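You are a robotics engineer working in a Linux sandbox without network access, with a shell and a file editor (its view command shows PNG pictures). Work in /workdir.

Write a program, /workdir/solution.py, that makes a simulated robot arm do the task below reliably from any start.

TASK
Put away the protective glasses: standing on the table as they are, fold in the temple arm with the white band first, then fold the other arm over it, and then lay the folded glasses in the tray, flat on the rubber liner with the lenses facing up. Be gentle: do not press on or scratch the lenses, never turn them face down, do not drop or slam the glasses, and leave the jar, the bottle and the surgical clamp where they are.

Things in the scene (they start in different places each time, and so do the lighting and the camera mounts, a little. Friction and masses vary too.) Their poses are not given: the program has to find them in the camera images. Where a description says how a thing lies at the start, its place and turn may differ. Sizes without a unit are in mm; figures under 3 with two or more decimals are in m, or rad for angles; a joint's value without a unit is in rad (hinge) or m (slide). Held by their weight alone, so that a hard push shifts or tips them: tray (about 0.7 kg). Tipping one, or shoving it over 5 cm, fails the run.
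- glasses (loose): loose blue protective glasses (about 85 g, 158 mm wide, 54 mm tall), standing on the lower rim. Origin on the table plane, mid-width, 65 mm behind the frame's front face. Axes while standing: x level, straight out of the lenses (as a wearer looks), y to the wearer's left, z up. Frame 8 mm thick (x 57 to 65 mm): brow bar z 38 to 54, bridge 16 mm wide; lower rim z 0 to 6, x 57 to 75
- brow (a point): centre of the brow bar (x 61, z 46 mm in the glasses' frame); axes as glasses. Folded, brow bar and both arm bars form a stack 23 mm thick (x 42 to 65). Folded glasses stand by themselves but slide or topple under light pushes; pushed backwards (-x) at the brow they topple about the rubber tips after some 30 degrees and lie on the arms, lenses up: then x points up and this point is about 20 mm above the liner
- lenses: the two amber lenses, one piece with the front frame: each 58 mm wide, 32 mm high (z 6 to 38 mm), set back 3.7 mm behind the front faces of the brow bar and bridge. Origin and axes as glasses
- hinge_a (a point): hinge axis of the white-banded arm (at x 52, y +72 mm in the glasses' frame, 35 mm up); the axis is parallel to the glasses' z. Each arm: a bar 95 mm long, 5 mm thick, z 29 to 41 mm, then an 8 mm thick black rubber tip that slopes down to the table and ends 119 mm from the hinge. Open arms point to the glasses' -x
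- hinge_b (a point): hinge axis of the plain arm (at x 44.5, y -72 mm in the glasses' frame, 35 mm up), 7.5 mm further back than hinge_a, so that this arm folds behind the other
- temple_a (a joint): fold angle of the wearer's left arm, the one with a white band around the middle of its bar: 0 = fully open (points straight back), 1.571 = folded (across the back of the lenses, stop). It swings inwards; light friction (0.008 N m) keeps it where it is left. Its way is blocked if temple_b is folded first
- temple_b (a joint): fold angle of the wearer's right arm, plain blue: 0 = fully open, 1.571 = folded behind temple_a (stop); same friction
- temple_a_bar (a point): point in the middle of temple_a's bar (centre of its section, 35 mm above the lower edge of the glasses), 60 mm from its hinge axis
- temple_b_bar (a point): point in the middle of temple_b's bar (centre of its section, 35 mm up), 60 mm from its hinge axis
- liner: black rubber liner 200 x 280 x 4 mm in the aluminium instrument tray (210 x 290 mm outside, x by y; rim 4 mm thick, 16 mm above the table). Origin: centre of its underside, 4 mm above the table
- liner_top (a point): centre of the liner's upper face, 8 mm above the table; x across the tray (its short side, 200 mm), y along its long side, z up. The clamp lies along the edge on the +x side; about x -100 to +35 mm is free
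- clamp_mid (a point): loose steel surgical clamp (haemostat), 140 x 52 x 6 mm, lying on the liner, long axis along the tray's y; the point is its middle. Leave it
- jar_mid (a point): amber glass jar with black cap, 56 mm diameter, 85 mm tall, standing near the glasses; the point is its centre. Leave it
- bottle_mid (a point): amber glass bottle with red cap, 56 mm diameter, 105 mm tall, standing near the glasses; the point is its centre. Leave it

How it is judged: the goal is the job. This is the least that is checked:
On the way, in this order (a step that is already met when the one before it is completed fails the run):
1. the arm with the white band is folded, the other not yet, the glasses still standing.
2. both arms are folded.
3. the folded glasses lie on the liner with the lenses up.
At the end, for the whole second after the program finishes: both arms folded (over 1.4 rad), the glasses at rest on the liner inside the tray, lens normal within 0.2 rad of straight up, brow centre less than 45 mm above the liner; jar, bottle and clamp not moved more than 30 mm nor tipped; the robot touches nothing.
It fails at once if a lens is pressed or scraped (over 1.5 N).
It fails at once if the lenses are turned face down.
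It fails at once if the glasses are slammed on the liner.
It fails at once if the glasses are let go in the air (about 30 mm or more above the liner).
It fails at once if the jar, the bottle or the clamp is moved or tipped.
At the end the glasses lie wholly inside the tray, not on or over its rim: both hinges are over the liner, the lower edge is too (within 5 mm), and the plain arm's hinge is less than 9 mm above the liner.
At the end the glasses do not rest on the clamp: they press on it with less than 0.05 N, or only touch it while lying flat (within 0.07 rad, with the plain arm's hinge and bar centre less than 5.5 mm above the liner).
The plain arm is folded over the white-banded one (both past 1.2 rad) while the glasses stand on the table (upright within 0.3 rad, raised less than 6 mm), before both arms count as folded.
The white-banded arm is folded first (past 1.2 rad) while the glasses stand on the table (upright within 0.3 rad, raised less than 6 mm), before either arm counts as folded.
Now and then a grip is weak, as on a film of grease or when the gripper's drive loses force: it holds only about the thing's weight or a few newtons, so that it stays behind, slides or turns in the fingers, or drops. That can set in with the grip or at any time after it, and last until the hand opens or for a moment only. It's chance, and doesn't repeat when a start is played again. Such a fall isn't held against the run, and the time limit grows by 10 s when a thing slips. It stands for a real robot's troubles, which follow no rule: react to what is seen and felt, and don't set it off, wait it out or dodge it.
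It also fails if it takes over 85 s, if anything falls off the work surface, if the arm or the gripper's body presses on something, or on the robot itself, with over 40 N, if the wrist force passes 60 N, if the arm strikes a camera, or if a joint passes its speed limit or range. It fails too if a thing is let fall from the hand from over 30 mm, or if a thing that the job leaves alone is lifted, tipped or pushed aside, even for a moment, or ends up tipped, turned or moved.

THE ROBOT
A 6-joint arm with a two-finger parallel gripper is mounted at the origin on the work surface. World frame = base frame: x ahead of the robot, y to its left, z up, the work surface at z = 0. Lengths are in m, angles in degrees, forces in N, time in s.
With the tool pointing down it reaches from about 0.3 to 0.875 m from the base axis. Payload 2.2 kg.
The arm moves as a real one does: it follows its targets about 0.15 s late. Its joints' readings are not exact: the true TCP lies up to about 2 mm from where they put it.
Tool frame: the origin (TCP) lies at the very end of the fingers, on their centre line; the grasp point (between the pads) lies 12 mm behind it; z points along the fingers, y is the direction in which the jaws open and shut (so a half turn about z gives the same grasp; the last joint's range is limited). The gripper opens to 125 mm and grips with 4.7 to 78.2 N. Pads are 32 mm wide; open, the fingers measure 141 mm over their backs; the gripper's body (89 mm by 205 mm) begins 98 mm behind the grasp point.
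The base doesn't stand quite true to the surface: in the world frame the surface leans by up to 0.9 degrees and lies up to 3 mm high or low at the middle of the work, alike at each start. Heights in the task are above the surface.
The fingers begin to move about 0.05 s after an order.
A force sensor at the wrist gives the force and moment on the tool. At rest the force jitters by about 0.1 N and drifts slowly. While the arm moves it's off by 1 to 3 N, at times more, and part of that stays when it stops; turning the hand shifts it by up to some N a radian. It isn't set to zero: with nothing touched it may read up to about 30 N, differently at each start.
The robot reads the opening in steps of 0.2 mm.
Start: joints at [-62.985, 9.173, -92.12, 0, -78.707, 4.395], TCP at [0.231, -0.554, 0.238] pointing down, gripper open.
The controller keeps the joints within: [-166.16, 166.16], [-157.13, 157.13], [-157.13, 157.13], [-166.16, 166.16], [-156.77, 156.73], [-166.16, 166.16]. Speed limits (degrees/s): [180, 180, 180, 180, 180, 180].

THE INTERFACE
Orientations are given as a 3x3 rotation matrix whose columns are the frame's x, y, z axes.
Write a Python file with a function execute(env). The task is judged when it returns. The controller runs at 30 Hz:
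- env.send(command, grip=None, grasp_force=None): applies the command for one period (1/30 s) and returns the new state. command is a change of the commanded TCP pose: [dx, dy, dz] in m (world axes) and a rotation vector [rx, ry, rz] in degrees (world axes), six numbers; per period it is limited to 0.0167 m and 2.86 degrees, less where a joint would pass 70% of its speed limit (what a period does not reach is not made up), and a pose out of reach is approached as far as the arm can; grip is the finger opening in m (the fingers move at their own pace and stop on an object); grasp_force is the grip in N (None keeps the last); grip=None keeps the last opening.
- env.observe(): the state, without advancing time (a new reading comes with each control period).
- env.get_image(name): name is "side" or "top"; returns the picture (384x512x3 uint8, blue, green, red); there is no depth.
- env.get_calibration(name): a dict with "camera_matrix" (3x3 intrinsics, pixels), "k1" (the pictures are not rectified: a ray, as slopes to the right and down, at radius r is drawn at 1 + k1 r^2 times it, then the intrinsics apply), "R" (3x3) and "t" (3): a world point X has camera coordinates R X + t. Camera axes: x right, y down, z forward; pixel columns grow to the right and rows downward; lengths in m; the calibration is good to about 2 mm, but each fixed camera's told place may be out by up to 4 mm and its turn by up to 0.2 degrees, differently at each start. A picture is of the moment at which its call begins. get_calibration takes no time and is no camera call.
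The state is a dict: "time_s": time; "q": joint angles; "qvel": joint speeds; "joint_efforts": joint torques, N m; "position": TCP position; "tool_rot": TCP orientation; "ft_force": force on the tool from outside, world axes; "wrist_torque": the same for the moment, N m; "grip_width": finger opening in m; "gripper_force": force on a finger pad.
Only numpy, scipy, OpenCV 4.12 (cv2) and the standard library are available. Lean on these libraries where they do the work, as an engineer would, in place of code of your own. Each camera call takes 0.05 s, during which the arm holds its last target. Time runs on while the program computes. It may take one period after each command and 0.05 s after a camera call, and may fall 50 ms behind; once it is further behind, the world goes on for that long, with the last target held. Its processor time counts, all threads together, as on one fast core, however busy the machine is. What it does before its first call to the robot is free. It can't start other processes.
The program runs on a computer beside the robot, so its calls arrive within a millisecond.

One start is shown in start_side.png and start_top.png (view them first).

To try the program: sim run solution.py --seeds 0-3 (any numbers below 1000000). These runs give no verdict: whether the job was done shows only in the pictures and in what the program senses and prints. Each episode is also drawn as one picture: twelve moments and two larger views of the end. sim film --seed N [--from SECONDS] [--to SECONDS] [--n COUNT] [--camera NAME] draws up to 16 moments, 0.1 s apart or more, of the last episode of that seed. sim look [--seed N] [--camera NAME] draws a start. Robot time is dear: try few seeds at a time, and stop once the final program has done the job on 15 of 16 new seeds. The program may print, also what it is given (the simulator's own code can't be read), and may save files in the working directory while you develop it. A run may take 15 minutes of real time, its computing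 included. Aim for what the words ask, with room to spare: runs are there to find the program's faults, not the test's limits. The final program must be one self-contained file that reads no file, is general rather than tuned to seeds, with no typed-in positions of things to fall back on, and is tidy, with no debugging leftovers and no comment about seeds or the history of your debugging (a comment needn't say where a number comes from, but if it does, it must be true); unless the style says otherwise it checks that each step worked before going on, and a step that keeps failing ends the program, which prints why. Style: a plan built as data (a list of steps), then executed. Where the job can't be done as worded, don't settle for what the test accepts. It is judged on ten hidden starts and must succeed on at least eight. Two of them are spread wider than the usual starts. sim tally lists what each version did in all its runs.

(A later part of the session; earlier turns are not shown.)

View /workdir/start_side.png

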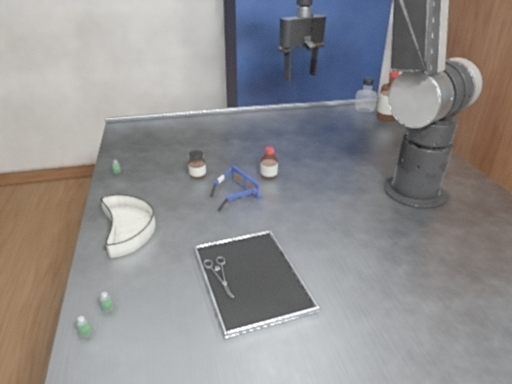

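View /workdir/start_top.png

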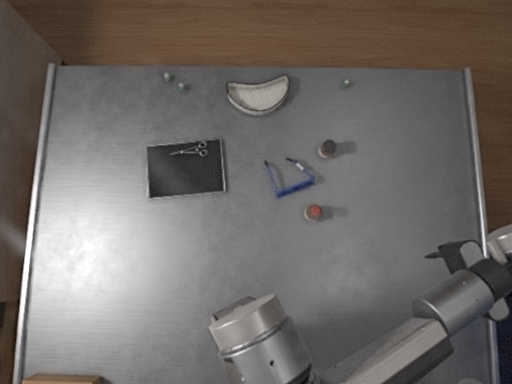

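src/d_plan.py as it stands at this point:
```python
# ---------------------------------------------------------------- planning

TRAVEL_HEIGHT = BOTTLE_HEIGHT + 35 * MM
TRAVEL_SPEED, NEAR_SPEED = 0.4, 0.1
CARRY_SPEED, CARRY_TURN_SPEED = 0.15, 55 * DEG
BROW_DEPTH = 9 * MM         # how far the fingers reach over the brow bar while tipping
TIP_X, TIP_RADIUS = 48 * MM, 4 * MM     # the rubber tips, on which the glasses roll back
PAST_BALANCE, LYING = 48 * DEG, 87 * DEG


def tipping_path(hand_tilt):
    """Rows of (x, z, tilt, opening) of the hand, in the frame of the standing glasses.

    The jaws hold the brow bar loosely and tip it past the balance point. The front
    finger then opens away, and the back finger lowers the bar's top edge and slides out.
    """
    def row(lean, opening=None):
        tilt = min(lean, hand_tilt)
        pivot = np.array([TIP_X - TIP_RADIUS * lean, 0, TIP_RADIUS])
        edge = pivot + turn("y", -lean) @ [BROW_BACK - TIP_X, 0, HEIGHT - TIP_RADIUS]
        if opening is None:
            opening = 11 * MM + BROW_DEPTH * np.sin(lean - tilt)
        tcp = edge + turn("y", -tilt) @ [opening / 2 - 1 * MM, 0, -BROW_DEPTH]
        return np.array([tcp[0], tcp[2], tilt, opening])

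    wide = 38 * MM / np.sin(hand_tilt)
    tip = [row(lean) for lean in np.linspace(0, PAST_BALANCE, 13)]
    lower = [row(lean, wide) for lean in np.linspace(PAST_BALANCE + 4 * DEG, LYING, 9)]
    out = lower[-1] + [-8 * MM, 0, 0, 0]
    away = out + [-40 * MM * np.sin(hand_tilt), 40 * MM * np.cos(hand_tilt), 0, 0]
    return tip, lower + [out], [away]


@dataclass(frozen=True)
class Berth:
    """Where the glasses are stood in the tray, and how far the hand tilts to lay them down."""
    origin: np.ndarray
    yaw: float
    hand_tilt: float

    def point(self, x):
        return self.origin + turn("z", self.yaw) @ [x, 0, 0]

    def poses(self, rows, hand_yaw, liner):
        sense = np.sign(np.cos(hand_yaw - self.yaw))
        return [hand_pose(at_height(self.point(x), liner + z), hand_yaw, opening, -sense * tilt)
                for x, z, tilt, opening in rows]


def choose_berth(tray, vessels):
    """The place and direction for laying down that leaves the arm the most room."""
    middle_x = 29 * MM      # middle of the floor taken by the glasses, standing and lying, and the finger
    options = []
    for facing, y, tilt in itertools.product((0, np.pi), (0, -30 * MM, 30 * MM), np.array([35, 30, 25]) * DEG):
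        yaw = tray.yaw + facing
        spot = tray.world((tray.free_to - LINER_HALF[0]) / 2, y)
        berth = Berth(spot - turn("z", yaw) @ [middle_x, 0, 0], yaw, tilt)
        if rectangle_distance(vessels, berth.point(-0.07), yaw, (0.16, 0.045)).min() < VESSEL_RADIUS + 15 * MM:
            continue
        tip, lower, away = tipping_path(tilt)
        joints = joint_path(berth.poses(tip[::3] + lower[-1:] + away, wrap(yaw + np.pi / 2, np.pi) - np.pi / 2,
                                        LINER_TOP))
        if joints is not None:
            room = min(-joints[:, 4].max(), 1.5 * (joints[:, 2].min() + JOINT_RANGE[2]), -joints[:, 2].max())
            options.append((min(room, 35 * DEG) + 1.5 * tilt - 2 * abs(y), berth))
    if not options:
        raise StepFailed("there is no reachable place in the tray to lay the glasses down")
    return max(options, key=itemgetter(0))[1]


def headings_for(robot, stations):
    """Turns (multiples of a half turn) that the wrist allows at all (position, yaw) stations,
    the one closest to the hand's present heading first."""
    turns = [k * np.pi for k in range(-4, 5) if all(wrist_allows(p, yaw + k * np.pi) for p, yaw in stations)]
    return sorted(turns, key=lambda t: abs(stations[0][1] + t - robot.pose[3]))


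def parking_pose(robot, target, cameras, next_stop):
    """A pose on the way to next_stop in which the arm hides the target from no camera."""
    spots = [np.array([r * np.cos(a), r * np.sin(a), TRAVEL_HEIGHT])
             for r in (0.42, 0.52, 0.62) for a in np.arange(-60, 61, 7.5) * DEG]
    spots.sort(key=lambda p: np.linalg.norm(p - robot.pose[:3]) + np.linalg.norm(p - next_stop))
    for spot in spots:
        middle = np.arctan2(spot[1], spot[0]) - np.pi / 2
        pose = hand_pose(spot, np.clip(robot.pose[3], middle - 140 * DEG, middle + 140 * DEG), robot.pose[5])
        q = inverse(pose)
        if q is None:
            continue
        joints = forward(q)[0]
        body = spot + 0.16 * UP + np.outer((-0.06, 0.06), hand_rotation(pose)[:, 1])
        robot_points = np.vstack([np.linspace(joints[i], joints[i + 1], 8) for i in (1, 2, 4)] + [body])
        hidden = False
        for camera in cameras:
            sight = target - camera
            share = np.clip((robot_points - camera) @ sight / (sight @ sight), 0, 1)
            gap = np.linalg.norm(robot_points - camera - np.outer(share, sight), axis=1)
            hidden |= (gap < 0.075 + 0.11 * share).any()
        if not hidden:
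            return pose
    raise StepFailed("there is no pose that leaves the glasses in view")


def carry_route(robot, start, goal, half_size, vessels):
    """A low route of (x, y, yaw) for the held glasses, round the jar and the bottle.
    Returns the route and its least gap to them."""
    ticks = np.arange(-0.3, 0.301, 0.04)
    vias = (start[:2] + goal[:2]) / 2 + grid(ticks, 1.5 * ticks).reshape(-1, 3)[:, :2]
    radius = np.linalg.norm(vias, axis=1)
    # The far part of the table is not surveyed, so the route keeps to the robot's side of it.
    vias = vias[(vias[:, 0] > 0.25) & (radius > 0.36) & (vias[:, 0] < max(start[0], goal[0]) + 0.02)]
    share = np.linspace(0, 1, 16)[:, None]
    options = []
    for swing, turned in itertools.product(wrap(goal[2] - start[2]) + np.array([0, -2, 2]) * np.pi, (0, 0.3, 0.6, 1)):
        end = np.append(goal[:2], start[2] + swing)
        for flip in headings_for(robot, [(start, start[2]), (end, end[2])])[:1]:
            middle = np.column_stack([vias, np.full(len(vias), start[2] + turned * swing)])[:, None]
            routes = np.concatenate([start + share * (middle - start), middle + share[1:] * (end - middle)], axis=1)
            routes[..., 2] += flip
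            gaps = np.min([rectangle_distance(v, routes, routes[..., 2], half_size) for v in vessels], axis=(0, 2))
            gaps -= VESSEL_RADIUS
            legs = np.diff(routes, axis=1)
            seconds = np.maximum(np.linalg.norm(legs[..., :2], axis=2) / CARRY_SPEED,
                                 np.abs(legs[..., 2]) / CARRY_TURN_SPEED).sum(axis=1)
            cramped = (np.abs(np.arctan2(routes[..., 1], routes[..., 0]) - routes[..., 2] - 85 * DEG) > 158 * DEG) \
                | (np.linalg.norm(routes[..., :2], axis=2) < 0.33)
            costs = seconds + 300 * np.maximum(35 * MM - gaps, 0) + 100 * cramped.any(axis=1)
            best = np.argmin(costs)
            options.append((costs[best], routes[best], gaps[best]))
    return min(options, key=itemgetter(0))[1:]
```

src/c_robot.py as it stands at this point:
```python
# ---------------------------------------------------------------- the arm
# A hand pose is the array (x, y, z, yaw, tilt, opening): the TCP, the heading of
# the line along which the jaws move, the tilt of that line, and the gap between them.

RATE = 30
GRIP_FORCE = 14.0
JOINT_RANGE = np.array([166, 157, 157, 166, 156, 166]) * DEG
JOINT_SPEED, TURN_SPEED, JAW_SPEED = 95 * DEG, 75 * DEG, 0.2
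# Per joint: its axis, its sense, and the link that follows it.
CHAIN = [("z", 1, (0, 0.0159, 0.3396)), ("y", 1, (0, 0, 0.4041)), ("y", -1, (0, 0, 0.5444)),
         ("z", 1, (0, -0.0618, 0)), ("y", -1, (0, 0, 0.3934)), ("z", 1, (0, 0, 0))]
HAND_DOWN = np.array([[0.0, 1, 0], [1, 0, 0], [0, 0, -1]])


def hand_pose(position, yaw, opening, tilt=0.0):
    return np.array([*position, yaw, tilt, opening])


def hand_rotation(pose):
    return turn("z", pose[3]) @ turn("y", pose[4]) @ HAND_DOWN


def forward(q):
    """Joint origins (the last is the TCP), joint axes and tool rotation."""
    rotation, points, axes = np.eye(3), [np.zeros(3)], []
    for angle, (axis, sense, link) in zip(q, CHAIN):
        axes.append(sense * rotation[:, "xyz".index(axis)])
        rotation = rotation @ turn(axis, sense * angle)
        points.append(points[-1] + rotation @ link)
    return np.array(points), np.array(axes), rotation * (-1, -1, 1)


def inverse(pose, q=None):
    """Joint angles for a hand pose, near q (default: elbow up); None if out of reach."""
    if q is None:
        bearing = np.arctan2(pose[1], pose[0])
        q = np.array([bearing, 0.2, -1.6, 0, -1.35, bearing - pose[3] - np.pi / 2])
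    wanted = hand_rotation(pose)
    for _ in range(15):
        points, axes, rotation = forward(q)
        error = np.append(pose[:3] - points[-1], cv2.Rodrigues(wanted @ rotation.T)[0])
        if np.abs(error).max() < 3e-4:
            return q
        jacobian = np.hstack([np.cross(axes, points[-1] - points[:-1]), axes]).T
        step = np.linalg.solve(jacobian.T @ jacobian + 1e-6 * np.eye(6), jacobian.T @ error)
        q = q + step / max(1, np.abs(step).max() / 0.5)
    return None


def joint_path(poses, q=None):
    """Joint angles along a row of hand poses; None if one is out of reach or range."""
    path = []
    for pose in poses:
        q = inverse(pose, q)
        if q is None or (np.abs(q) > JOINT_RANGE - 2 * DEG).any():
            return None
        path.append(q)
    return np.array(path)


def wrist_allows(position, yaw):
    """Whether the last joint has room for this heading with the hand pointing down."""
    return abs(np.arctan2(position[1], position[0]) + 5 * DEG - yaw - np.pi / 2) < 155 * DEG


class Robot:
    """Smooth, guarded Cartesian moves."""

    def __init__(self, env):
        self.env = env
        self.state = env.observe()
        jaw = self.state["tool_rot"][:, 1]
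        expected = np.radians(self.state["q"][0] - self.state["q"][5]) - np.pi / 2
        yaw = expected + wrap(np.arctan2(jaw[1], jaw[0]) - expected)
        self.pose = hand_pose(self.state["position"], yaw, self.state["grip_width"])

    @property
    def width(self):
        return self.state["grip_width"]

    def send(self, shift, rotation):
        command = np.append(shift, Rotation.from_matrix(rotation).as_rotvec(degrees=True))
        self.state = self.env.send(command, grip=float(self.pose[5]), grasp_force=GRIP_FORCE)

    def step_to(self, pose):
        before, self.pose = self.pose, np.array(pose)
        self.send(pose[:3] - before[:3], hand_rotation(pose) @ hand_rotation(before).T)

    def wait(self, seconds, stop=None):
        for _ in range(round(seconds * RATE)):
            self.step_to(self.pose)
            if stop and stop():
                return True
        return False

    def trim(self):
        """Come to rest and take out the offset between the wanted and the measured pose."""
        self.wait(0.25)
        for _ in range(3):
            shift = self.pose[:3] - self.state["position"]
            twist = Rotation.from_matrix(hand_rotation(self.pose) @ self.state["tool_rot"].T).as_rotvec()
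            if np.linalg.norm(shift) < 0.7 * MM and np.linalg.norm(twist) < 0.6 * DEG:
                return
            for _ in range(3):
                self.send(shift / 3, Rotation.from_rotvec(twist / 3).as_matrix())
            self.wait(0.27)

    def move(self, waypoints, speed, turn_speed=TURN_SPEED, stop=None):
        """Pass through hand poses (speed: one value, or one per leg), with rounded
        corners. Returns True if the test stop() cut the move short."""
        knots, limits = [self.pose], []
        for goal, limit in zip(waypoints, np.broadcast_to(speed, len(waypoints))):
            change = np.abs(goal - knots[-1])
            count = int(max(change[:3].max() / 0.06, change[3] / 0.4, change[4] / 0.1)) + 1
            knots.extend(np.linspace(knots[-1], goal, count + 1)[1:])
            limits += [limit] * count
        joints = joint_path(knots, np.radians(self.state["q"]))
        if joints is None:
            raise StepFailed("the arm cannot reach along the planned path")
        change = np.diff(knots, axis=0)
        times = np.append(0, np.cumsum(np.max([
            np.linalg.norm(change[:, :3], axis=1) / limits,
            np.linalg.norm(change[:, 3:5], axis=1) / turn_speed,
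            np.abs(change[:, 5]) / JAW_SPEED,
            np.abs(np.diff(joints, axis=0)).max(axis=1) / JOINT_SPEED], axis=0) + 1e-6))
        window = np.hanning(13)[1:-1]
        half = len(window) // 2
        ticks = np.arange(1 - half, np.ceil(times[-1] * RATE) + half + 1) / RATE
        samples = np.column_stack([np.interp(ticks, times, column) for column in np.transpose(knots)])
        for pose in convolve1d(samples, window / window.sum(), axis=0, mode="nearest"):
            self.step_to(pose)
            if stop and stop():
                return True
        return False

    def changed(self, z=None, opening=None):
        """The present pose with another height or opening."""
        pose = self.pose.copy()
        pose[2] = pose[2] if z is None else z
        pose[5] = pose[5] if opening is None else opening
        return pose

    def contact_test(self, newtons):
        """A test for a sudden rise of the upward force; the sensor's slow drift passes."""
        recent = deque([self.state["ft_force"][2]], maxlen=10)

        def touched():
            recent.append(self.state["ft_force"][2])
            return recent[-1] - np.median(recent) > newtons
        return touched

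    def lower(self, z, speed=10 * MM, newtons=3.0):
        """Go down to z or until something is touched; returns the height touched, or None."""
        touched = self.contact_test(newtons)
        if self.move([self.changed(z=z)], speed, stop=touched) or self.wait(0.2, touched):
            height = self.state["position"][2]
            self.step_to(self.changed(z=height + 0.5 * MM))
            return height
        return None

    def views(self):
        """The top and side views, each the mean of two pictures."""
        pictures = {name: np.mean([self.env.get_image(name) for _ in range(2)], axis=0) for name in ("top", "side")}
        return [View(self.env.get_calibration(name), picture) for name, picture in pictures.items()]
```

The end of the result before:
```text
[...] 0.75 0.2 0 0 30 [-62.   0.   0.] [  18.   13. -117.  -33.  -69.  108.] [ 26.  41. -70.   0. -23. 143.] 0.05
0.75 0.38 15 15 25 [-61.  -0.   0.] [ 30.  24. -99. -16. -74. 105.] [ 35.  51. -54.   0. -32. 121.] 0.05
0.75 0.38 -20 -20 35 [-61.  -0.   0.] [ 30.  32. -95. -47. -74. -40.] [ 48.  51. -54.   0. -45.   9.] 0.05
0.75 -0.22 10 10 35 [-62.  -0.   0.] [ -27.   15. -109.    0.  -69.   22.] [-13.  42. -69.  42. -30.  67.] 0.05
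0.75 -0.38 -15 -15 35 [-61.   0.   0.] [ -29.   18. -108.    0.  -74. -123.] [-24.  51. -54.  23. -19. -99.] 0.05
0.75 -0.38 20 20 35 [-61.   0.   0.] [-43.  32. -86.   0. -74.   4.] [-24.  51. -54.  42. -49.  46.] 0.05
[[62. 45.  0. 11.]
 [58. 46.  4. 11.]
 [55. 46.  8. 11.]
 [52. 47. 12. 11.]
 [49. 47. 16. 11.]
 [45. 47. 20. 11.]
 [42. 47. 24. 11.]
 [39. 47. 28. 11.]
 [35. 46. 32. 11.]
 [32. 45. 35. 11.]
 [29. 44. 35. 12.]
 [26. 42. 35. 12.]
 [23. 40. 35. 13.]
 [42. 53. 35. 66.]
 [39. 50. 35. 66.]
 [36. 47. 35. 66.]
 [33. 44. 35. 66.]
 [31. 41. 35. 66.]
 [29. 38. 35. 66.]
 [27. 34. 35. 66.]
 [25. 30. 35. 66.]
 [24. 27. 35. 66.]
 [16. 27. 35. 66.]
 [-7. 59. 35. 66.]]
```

```bash
cd /workdir; python3 - <<'E'
s=open('src/d_plan.py').read()
i=s.index('def carry_route(')
s=s[:i]+'''def carry_route(robot, start, goal, swing, end_headings, half_size, vessels):
    """A low route of (x, y, hand heading) round the jar and the bottle, and its least gap to them.
    The glasses are to turn by swing, and the hand is to end with one of end_headings."""
    ticks = np.arange(-0.3, 0.301, 0.04)
    vias = (start[:2] + goal[:2]) / 2 + grid(ticks, 1.5 * ticks).reshape(-1, 3)[:, :2]
    # The far part of the table is not surveyed, so the route keeps to the robot's side of it.
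    vias = vias[(vias[:, 0] > 0.25) & (vias[:, 0] < max(start[0], goal[0]) + 0.02)]
    share = np.linspace(0, 1, 16)[:, None]
    options = []
    for heading, whole in itertools.product(end_headings, wrap(swing) + np.array([0, -2, 2]) * np.pi):
        first, last = np.append(start[:2], heading - whole), np.append(goal[:2], heading)
        if not wrist_allows(first, first[2]):
            continue
        for turned in (0, 0.3, 0.6, 1):
            middle = np.column_stack([vias, np.full(len(vias), first[2] + turned * whole)])[:, None]
            routes = np.concatenate([first + share * (middle - first), middle + share[1:] * (last - middle)], axis=1)
            gaps = np.min([rectangle_distance(v, routes, routes[..., 2], half_size) for v in vessels], axis=(0, 2))
            gaps -= VESSEL_RADIUS
            legs = np.diff(routes, axis=1)
            seconds = np.maximum(np.linalg.norm(legs[..., :2], axis=2) / CARRY_SPEED,
                                 np.abs(legs[..., 2]) / CARRY_TURN_SPEED).sum(axis=1)
            seconds += 0.5 * abs(first[2] - robot.pose[3]) / TURN_SPEED
            reachable = wrist_allows(routes, routes[..., 2]) & (np.linalg.norm(routes[..., :2], axis=2) > 0.33)
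            costs = seconds + 300 * np.maximum(35 * MM - gaps, 0) + 100 * ~reachable.all(axis=1)
            best = np.argmin(costs)
            options.append((costs[best], routes[best], gaps[best]))
    if not options:
        raise StepFailed("the wrist cannot turn the glasses into place")
    return min(options, key=itemgetter(0))[1:]


'''
i=s.index('def headings_for');j=s.index('def parking_pose')
s=s[:i]+'''def half_turns(yaw):
    """The hand headings that give the same grasp as yaw."""
    return wrap(yaw) + np.pi * np.arange(-3, 3)


def nearest_heading(robot, position, yaw, swing=0.0):
    """The hand heading along yaw, nearest to the present one, from which the wrist can swing."""
    allowed = [h for h in half_turns(yaw) if wrist_allows(position, h) and wrist_allows(position, h + swing)]
    return min(allowed, key=lambda h: abs(h - robot.pose[3]))


'''+s[j:]
s=s.replace('''        tip, lower, away = tipping_path(tilt)
        joints = joint_path(berth.poses(tip[::3] + lower[-1:] + away, wrap(yaw + np.pi / 2, np.pi) - np.pi / 2,
                                        LINER_TOP))
''','''        joints = berth.joints(wrap(yaw + np.pi / 2, np.pi) - np.pi / 2)
''').replace('''                for x, z, tilt, opening in rows]
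''','''                for x, z, tilt, opening in rows]

    def joints(self, hand_yaw):
        """Joint angles along the laying down with this hand heading, or None."""
        tip, lower, away = tipping_path(self.hand_tilt)
        return joint_path(self.poses(tip[::3] + lower[-1:] + away, hand_yaw, LINER_TOP))
''')
open('src/d_plan.py','w').write(s)
s=open('src/c_robot.py').read()
s=s.replace("np.arctan2(position[1], position[0]) + 5","np.arctan2(position[..., 1], position[..., 0]) + 5")
open('src/c_robot.py','w').write(s)
E
cat > src/e_job.py <<'E'
# ---------------------------------------------------------------- the job

PUSH_HEIGHT = 21 * MM       # of the fingertips while they sweep an arm
PUSH_OFFSET = FINGER_THICKNESS + 2.5 * MM       # from the closed fingers' middle to the bar's
FOLDED = 1.42
SURFACE_DOUBT = 11 * MM     # how far a surface may be from its nominal height
LOW_LIFT, RIM_LIFT = 15 * MM, 29 * MM       # of the carried glasses over the table, and over the rim


@dataclass(frozen=True)
class Grasp:
    """A grasp from above across the middle of the folded glasses."""
    width: float            # between the pads
    opening: float          # for approaching
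    height: float           # of the fingertips over the glasses' underside
    half_size: tuple        # of the footprint round the TCP


UPRIGHT_GRASP = Grasp(STACK_THICKNESS, 56 * MM, 29 * MM, (RIM_FRONT - STACK_X, HALF_WIDTH))
LYING_GRASP = Grasp(HEIGHT, 84 * MM, 12 * MM, (HEIGHT / 2 + FINGER_THICKNESS, HALF_WIDTH))


class Job:
    """The robot, what is known of the scene, and the actions and checks of the plan."""

    def __init__(self, env):
        self.robot = Robot(env)
        self.cameras = self.tray = self.vessels = self.glasses = self.berth = None
        self.table_touch = None     # the point at which the table was felt
        self.liner = None           # felt height of the liner
        self.seen = False           # whether self.glasses is from pictures taken since the last touch
        self.stood_in_tray = False

    # Looking and feeling.

    def survey(self):
        top, side = self.robot.views()
        self.cameras = [top.position, side.position]
        self.tray = find_tray(top)
        self.vessels = find_vessels(top, side, blue_blob(top), self.tray)
        self.glasses = find_glasses(top, side, self.vessels, self.tray, [(0.15, 0.15), (0.55, 0.15), (0.4, 0.5)],
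                                    ["standing"], np.arange(0, 360, 12) * DEG)
        self.berth = choose_berth(self.tray, self.vessels)
        self.seen = True

    def look(self, folds=((FOLD_STOP, FOLD_STOP),), postures=tuple(POSTURES), next_stop=None):
        """Move the arm out of the cameras' way and find the glasses near their expected pose."""
        robot, target = self.robot, self.glasses.centre
        park = parking_pose(robot, target, self.cameras, target if next_stop is None else next_stop)
        robot.move([self.raised(), park], [0.25, TRAVEL_SPEED])
        robot.wait(0.1)
        self.glasses = find_glasses(*robot.views(), self.vessels, self.tray, folds, postures,
                                    self.glasses.yaw + np.arange(-48, 49, 12) * DEG)
        self.seen = True

    def raised(self):
        pose = self.robot.changed(z=max(TRAVEL_HEIGHT, self.robot.pose[2]))
        pose[4] = 0
        return pose

    def hover(self, pose):
        """Go over the jar and the bottle to a pose that is clear of everything, and come to rest."""
        above = pose.copy()
        above[2] = TRAVEL_HEIGHT
        self.robot.move([self.raised(), above, pose], [0.25, TRAVEL_SPEED, 0.2])
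        self.robot.trim()

    def feel(self, nominal):
        """Height of the surface under the closed fingers."""
        self.robot.move([self.robot.changed(z=nominal + SURFACE_DOUBT)], 0.05)
        height = self.robot.lower(nominal - SURFACE_DOUBT)
        if height is None:
            raise StepFailed("no surface was felt under the fingers")
        return height

    def feel_liner(self):
        spot = self.berth.point(STACK_X - 15 * MM)
        yaw = nearest_heading(self.robot, spot, self.robot.pose[3])
        self.hover(hand_pose(at_height(spot, LINER_TOP + SURFACE_DOUBT), yaw, 0))
        self.liner = self.feel(LINER_TOP)

    def table(self, point):
        """Height of the table at a point, from the places felt so far."""
        if self.table_touch is None:
            return 0.0
        if self.liner is None:
            return self.table_touch[2]
        span = at_height(self.berth.point(STACK_X), self.liner - LINER_TOP) - self.table_touch
        share = (point[:2] - self.table_touch[:2]) @ span[:2] / (span[:2] @ span[:2])
        return self.table_touch[2] + share * span[2]

    def vessel_gap(self, pose):
        """Least gap between the fingers in a pose and the jar or the bottle."""
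        half = (pose[5] / 2 + FINGER_THICKNESS, FINGER_HALF_WIDTH)
        return rectangle_distance(self.vessels, pose, pose[3], half).min() - VESSEL_RADIUS

    # Folding.

    def sweep_poses(self, arm, radius, angles, offset):
        """Closed fingers flat against an arm's bar (offset > 0: its outer face) at each fold angle."""
        glasses, sense = replace(self.glasses, pitch=0.0, roll=0.0), FOLD_SENSE[arm]
        points = [glasses.world(HINGE[arm] + arm_frame(arm, a) @ [-radius, sense * offset, 0]) for a in angles]
        turns = sense * (angles - angles[0])
        yaw = nearest_heading(self.robot, points[0], glasses.yaw + sense * angles[0] + np.pi / 2, turns[-1])
        return [hand_pose(at_height(p, self.table(p) + PUSH_HEIGHT), yaw + t, 0) for p, t in zip(points, turns)]

    def sweep(self, arm, goal):
        """Push an arm round its hinge to the goal angle, and back the fingers off it."""
        now = self.glasses.fold(arm)
        way = np.sign(goal - now)
        for radius, lead in itertools.product(np.array([74, 62, 50]) * MM, np.array([14, 9]) * MM):
            angles = np.linspace(now - way * lead / radius, goal, 16)
            poses = self.sweep_poses(arm, radius, angles, way * PUSH_OFFSET)
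            if min(map(self.vessel_gap, poses)) > 10 * MM:
                break
        else:
            raise StepFailed("the jar or the bottle leaves no room for the fingers")
        clear = poses[-1].copy()
        clear[:3] = self.sweep_poses(arm, radius, angles, way * (PUSH_OFFSET + 14 * MM))[-1][:3]
        above = poses[0].copy()
        above[2] += HEIGHT - PUSH_HEIGHT + 10 * MM
        self.hover(above)
        self.seen = False
        if self.robot.lower(poses[0][2], 0.06, newtons=5.0) is not None:
            self.look([(self.glasses.a, self.glasses.b)], ["standing"])
            raise StepFailed("the fingers met something on the way down")
        self.robot.move(poses, [0.06] * 14 + [0.025] * 2, turn_speed=50 * DEG)
        self.robot.wait(0.1)
        self.robot.move([clear], 0.06)
        if self.table_touch is None:
            self.table_touch = at_height(clear, self.feel(0.0))
        folds = [replace(self.glasses, **{arm: angle}) for angle in np.linspace(goal, now, 3)]
        self.look([(g.a, g.b) for g in folds], ["standing"], self.berth.origin if arm == "b" else None)

    def blocks_first_arm(self):
        """Whether the plain arm reaches into the circle swept by the banded arm's tip."""
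        return self.glasses.b > 0.5 and self.glasses.a < 1.2

    def is_folded(self, arm):
        return self.seen and self.glasses.fold(arm) > FOLDED

    # Carrying and laying down.

    def carry_to_tray(self):
        """Carry the folded glasses to the berth as they are, upright or lying, and set them down."""
        robot, berth = self.robot, self.berth
        if not self.seen:
            self.look()
        glasses = self.glasses
        if glasses.standing:
            grasp, goal, swing = UPRIGHT_GRASP, berth.point(STACK_X), berth.yaw - glasses.yaw
            headings = [h for h in half_turns(berth.yaw) if wrist_allows(goal, h) and berth.joints(h) is not None]
        elif glasses.lenses_up:
            grasp, goal, swing = LYING_GRASP, berth.point(29 * MM), wrap(berth.yaw - glasses.yaw, np.pi)
            headings = [h for h in half_turns(berth.yaw) if wrist_allows(goal, h)]
        else:
            raise StepFailed("the glasses neither stand nor lie lenses up, so they cannot be grasped safely")
        route, gap = carry_route(robot, glasses.centre, goal, swing, headings, grasp.half_size, self.vessels)
        self.pick_up(grasp, route[0])

        def slipped():
            return abs(robot.width - held) > 3.5 * MM

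        held = robot.width
        poses = [hand_pose((x, y, self.table(np.array([x, y])) + grasp.height + lift), yaw, 0)
                 for (x, y, yaw), lift in zip(route, self.lifts(route, gap))]
        landing = self.liner + grasp.height + 0.5 * MM
        lost = (robot.move([robot.changed(z=poses[0][2])], 0.05 if gap > 12 * MM else 0.1, stop=slipped)
                or robot.move(poses[1:], CARRY_SPEED, CARRY_TURN_SPEED, slipped)
                or robot.move([robot.changed(z=landing + 7 * MM)], 0.06, stop=slipped)
                or robot.wait(0.15, slipped))
        if lost:
            self.let_go_after_slip(grasp)
            raise StepFailed("the glasses slipped in the fingers")
        robot.lower(landing, 15 * MM)
        lost = slipped()
        self.release(held)
        self.expect_in_hand(swing)
        if lost:
            raise StepFailed("the glasses slipped while being set down")
        self.stood_in_tray = glasses.standing

    def lifts(self, route, gap):
        """Height of the glasses' underside over the table along a route."""
        if gap < 12 * MM:
            return np.full(len(route), BOTTLE_HEIGHT + 20 * MM)
        bar = np.linspace(-HALF_WIDTH, HALF_WIDTH, 9)[:, None, None] \
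            * np.column_stack([-np.sin(route[:, 2]), np.cos(route[:, 2])])
        to_tray = rectangle_distance(route[:, :2] + bar, self.tray.centre, self.tray.yaw, TRAY_HALF).min(axis=0)
        return np.interp(to_tray, (0.06, 0.1), (RIM_LIFT, LOW_LIFT))

    def pick_up(self, grasp, station):
        """Close the fingers on the glasses at the (x, y, heading) station."""
        robot = self.robot
        on_tray = rectangle_distance(station, self.tray.centre, self.tray.yaw, TRAY_HALF) < 0
        floor = self.table(station) + LINER_TOP * on_tray
        above = hand_pose(at_height(station, floor + HEIGHT + 12 * MM), station[2], grasp.opening)
        if self.vessel_gap(above) < 8 * MM:
            above[5] = grasp.width + 18 * MM
        if self.vessel_gap(above) < 5 * MM:
            raise StepFailed("the jar or the bottle leaves no room for the fingers")
        self.hover(above)
        self.seen = False
        if robot.lower(floor + grasp.height, 0.05, newtons=5.0) is not None:
            raise StepFailed("the fingers met something on the way down")
        robot.move([robot.changed(opening=grasp.width + 14 * MM)], 1)
        for opening in np.arange(robot.pose[5], grasp.width - 6 * MM, -1.3 * MM):
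            robot.step_to(robot.changed(opening=opening))
        robot.step_to(robot.changed(opening=0))
        robot.wait(0.3)
        if abs(robot.width - grasp.width) > 4 * MM:
            width = robot.width
            self.release(width)
            raise StepFailed(f"the fingers closed to {width / MM:.0f} mm, not on the folded glasses")
        self.grasped_at = robot.pose.copy()

    def release(self, width):
        """Open the fingers, at first only a little, so that they guide the glasses as they settle."""
        robot = self.robot
        robot.step_to(robot.changed(opening=width + 3 * MM))
        robot.wait(0.3)
        robot.move([robot.changed(opening=width + 18 * MM)], 1)

    def expect_in_hand(self, swing):
        self.glasses = replace(self.glasses, centre=at_height(self.robot.pose, HEIGHT / 2),
                               yaw=self.glasses.yaw + swing)

    def let_go_after_slip(self, grasp):
        """Stop, put down what still hangs between the fingertips, and let go."""
        robot = self.robot
        robot.wait(0.2)
        if robot.width > 4 * MM:
            robot.lower(min(robot.pose[2], self.table(robot.pose) + grasp.height + 14 * MM), 20 * MM)
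        self.release(grasp.width)
        self.expect_in_hand(robot.pose[3] - self.grasped_at[3])

    def lay_down(self):
        """Tip the glasses, which stand between the open fingers, onto their backs."""
        robot = self.robot
        tip, lower, away = (self.berth.poses(rows, robot.pose[3], self.liner)
                            for rows in tipping_path(self.berth.hand_tilt))
        self.stood_in_tray = False
        around_brow = tip[0].copy()
        around_brow[5] = 24 * MM
        robot.move([robot.changed(z=tip[0][2]), around_brow], 0.05)
        robot.trim()
        robot.move(tip, 0.03, 22 * DEG)
        robot.move(lower, 0.022, stop=robot.contact_test(5.0))
        robot.move(away, NEAR_SPEED)

    def check_put_away(self):
        if not self.seen:
            self.look()
        glasses = self.glasses
        outline = self.tray.local(glasses.world(box((41, 75), (-79, 79), (0, 54))))
        if glasses.rotation[2, 0] < np.cos(0.2):
            raise StepFailed("the glasses do not lie flat with the lenses up")
        if (np.abs(outline[:, :2]) > LINER_HALF).any() or outline[:, 0].max() > self.tray.free_to + 3 * MM:
            raise StepFailed("the glasses are not wholly on the free part of the liner")

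    def check_folded(self, arm):
        if not self.is_folded(arm):
            raise StepFailed(f"the arm is at {self.glasses.fold(arm):.2f} rad")

    def check_way_clear(self):
        if self.blocks_first_arm():
            raise StepFailed("the plain arm is still in the way")


@dataclass(frozen=True)
class Step:
    name: str
    action: Callable[[Job], None]       # raises StepFailed if what it senses is wrong
    check: Callable[[Job], None] = lambda job: None
    needed: Callable[[Job], bool] = lambda job: True
    retry_from: Optional[str] = None    # the step to go back to after a failure (default: this one)
    tries: int = 3


PLAN = [
    Step("survey the table", Job.survey),
    Step("open the plain arm out of the way", lambda job: job.sweep("b", 0.25), Job.check_way_clear,
         needed=Job.blocks_first_arm),
    Step("fold the white-banded arm", lambda job: job.sweep("a", FOLD_STOP), lambda job: job.check_folded("a")),
    Step("fold the plain arm", lambda job: job.sweep("b", FOLD_STOP), lambda job: job.check_folded("b")),
    Step("feel the liner", Job.feel_liner),
    Step("carry the glasses to the tray", Job.carry_to_tray, tries=4),
    Step("lay the glasses on their backs", Job.lay_down, needed=lambda job: job.stood_in_tray,
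         retry_from="carry the glasses to the tray"),
    Step("see that the glasses are put away", lambda job: None, Job.check_put_away,
         retry_from="carry the glasses to the tray"),
]


def execute(env):
    job = Job(env)
    names = [step.name for step in PLAN]
    failures = dict.fromkeys(names, 0)
    index = 0
    while index < len(PLAN):
        step = PLAN[index]
        index += 1
        if not step.needed(job):
            continue
        try:
            step.action(job)
            step.check(job)
            print(f"{job.robot.state['time_s']:5.1f} s  done: {step.name}")
        except StepFailed as reason:
            print(f"{job.robot.state['time_s']:5.1f} s  failed: {step.name}: {reason}")
            failures[step.name] += 1
            if failures[step.name] >= step.tries:
                print(f"Giving up after {step.tries} tries to {step.name}.")
                return
            index = names.index(step.retry_from or step.name)
    print("The glasses are put away.")
E
cat > src/dev_tail.txt <<'E'


# ---- development wrapper
import pickle,os,time
_exec=execute;_fg=find_glasses;_LOG=dict(s=[],looks=[]);_J=[]
def find_glasses(top,side,ves,tray,*a):
    rec=dict(views=[(dict(camera_matrix=v.K,k1=v.k1,R=v.R,t=v.t),v.image.astype('uint8')) for v in(top,side)],ves=ves,tray=vars(tray),args=a,g=None)
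    _LOG['looks'].append(rec)
    g=_fg(top,side,ves,tray,*a);rec['g']=vars(g)
    print('   see',(g.centre*1e3).round(1),'ypr',np.degrees([g.yaw,g.pitch,g.roll]).round(1),'ab %.2f %.2f mis %.2f'%(g.a,g.b,g.misfit),'tray',(tray.local(g.centre)*1e3)[:2].round(),'ves',((ves-g.centre)@turn('z',g.yaw)*1e3)[:,:2].round().ravel())
    return g
_send=Robot.send
def send(self,a,b):
    _send(self,a,b);_LOG['s'].append((self.pose.copy(),self.state))
Robot.send=send
_lower=Robot.lower
def lower(self,z,*a,**k):
    h=_lower(self,z,*a,**k)
    if h is not None:print('   touch t=%.1f'%self.state['time_s'],(self.pose[:2]*1e3).round(),round(h*1e3,1),'aim',round(z*1e3,1))
    return h
Robot.lower=lower
_cr=carry_route
def carry_route(*a):
    r,g=_cr(*a);print('   route',r[[0,15,30]].round(2).tolist(),'gap',round(g*1e3));return r,g
_pu=Job.pick_up
def pu(self,*a):
    _pu(self,*a);print('   grip t=%.1f'%self.robot.state['time_s'],round(self.robot.width*1e3,1),round(self.robot.state['gripper_force'],1),'berth',round(self.berth.yaw/DEG),round(self.berth.hand_tilt/DEG))
Job.pick_up=pu
def execute(env):
    try:_exec(env)
    finally:
        f='/workdir/data/r%d_%d.pkl'%(time.time(),os.getpid());pickle.dump(_LOG,open(f,'wb'));print('LOG',f)
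E
cat > go.sh <<'E'
#!/bin/bash
# go.sh seeds [extra]
cd /workdir; cat src/[a-e]_*.py > solution.py; cat solution.py src/dev_tail.txt $2 > dev.py
sim run dev.py --seeds $1 | tee last.log
awk '/^seed [0-9]+:/{s=$2;sub(":","",s)} /LOG/{system("mv "$2" data/run"s".pkl")}' last.log
E
chmod +x go.sh; ./go.sh 0
```

```text
seed 0: ran (52.63 s, 1.0 s of it while the program computed)
  peaks (forces smoothed over 0.04 s; joint_speed as a share of its limit): {'wrist_N': 6.48, 'joint_speed': 0.48}
  printed:
       see [590.8 230.9  23.8] ypr [ 2.78e+02 -6.00e-01 -1.00e-01] ab 0.07 0.24 mis 0.15 tray [168. 387.] ves [-102.  158.  118.  -20.]
      0.0 s  done: survey the table
       touch t=11.8 [585. 256.] -1.4 aim -11.0
       see [590.6 231.2  24.2] ypr [278.6  -0.5  -0. ] ab 1.58 0.24 mis 0.16 tray [167. 387.] ves [-100.  159.  118.  -21.]
     13.4 s  done: fold the white-banded arm
       see [590.6 231.8  24.4] ypr [ 2.788e+02 -5.000e-01  2.000e-01] ab 1.58 1.60 mis 0.12 tray [167. 388.] ves [-99. 159. 118. -21.]
     23.4 s  done: fold the plain arm
       touch t=28.2 [ 427. -177.] 9.8 aim -3.0
     28.2 s  done: feel the liner
       route [[0.59, 0.23, -1.42], [0.44, 0.18, -1.42], [0.41, -0.18, -3.03]] gap 43
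       grip t=34.5 22.1 14.0 berth 187 35
     41.5 s  done: carry the glasses to the tray
     49.3 s  done: lay the glasses on their backs
       see [ 446.2 -173.3   17.2] ypr [190.4 -88.2   2. ] ab 1.57 1.44 mis 0.23 tray [-22.   2.] ves [-377. -467. -190. -255.]
     50.9 s  done: see that the glasses are put away
    The glasses are put away.
    LOG /workdir/data/r1799221338_6309.pkl
seed 0 drawn, picture: /workdir/pics/film_14_0.png
1 run
```

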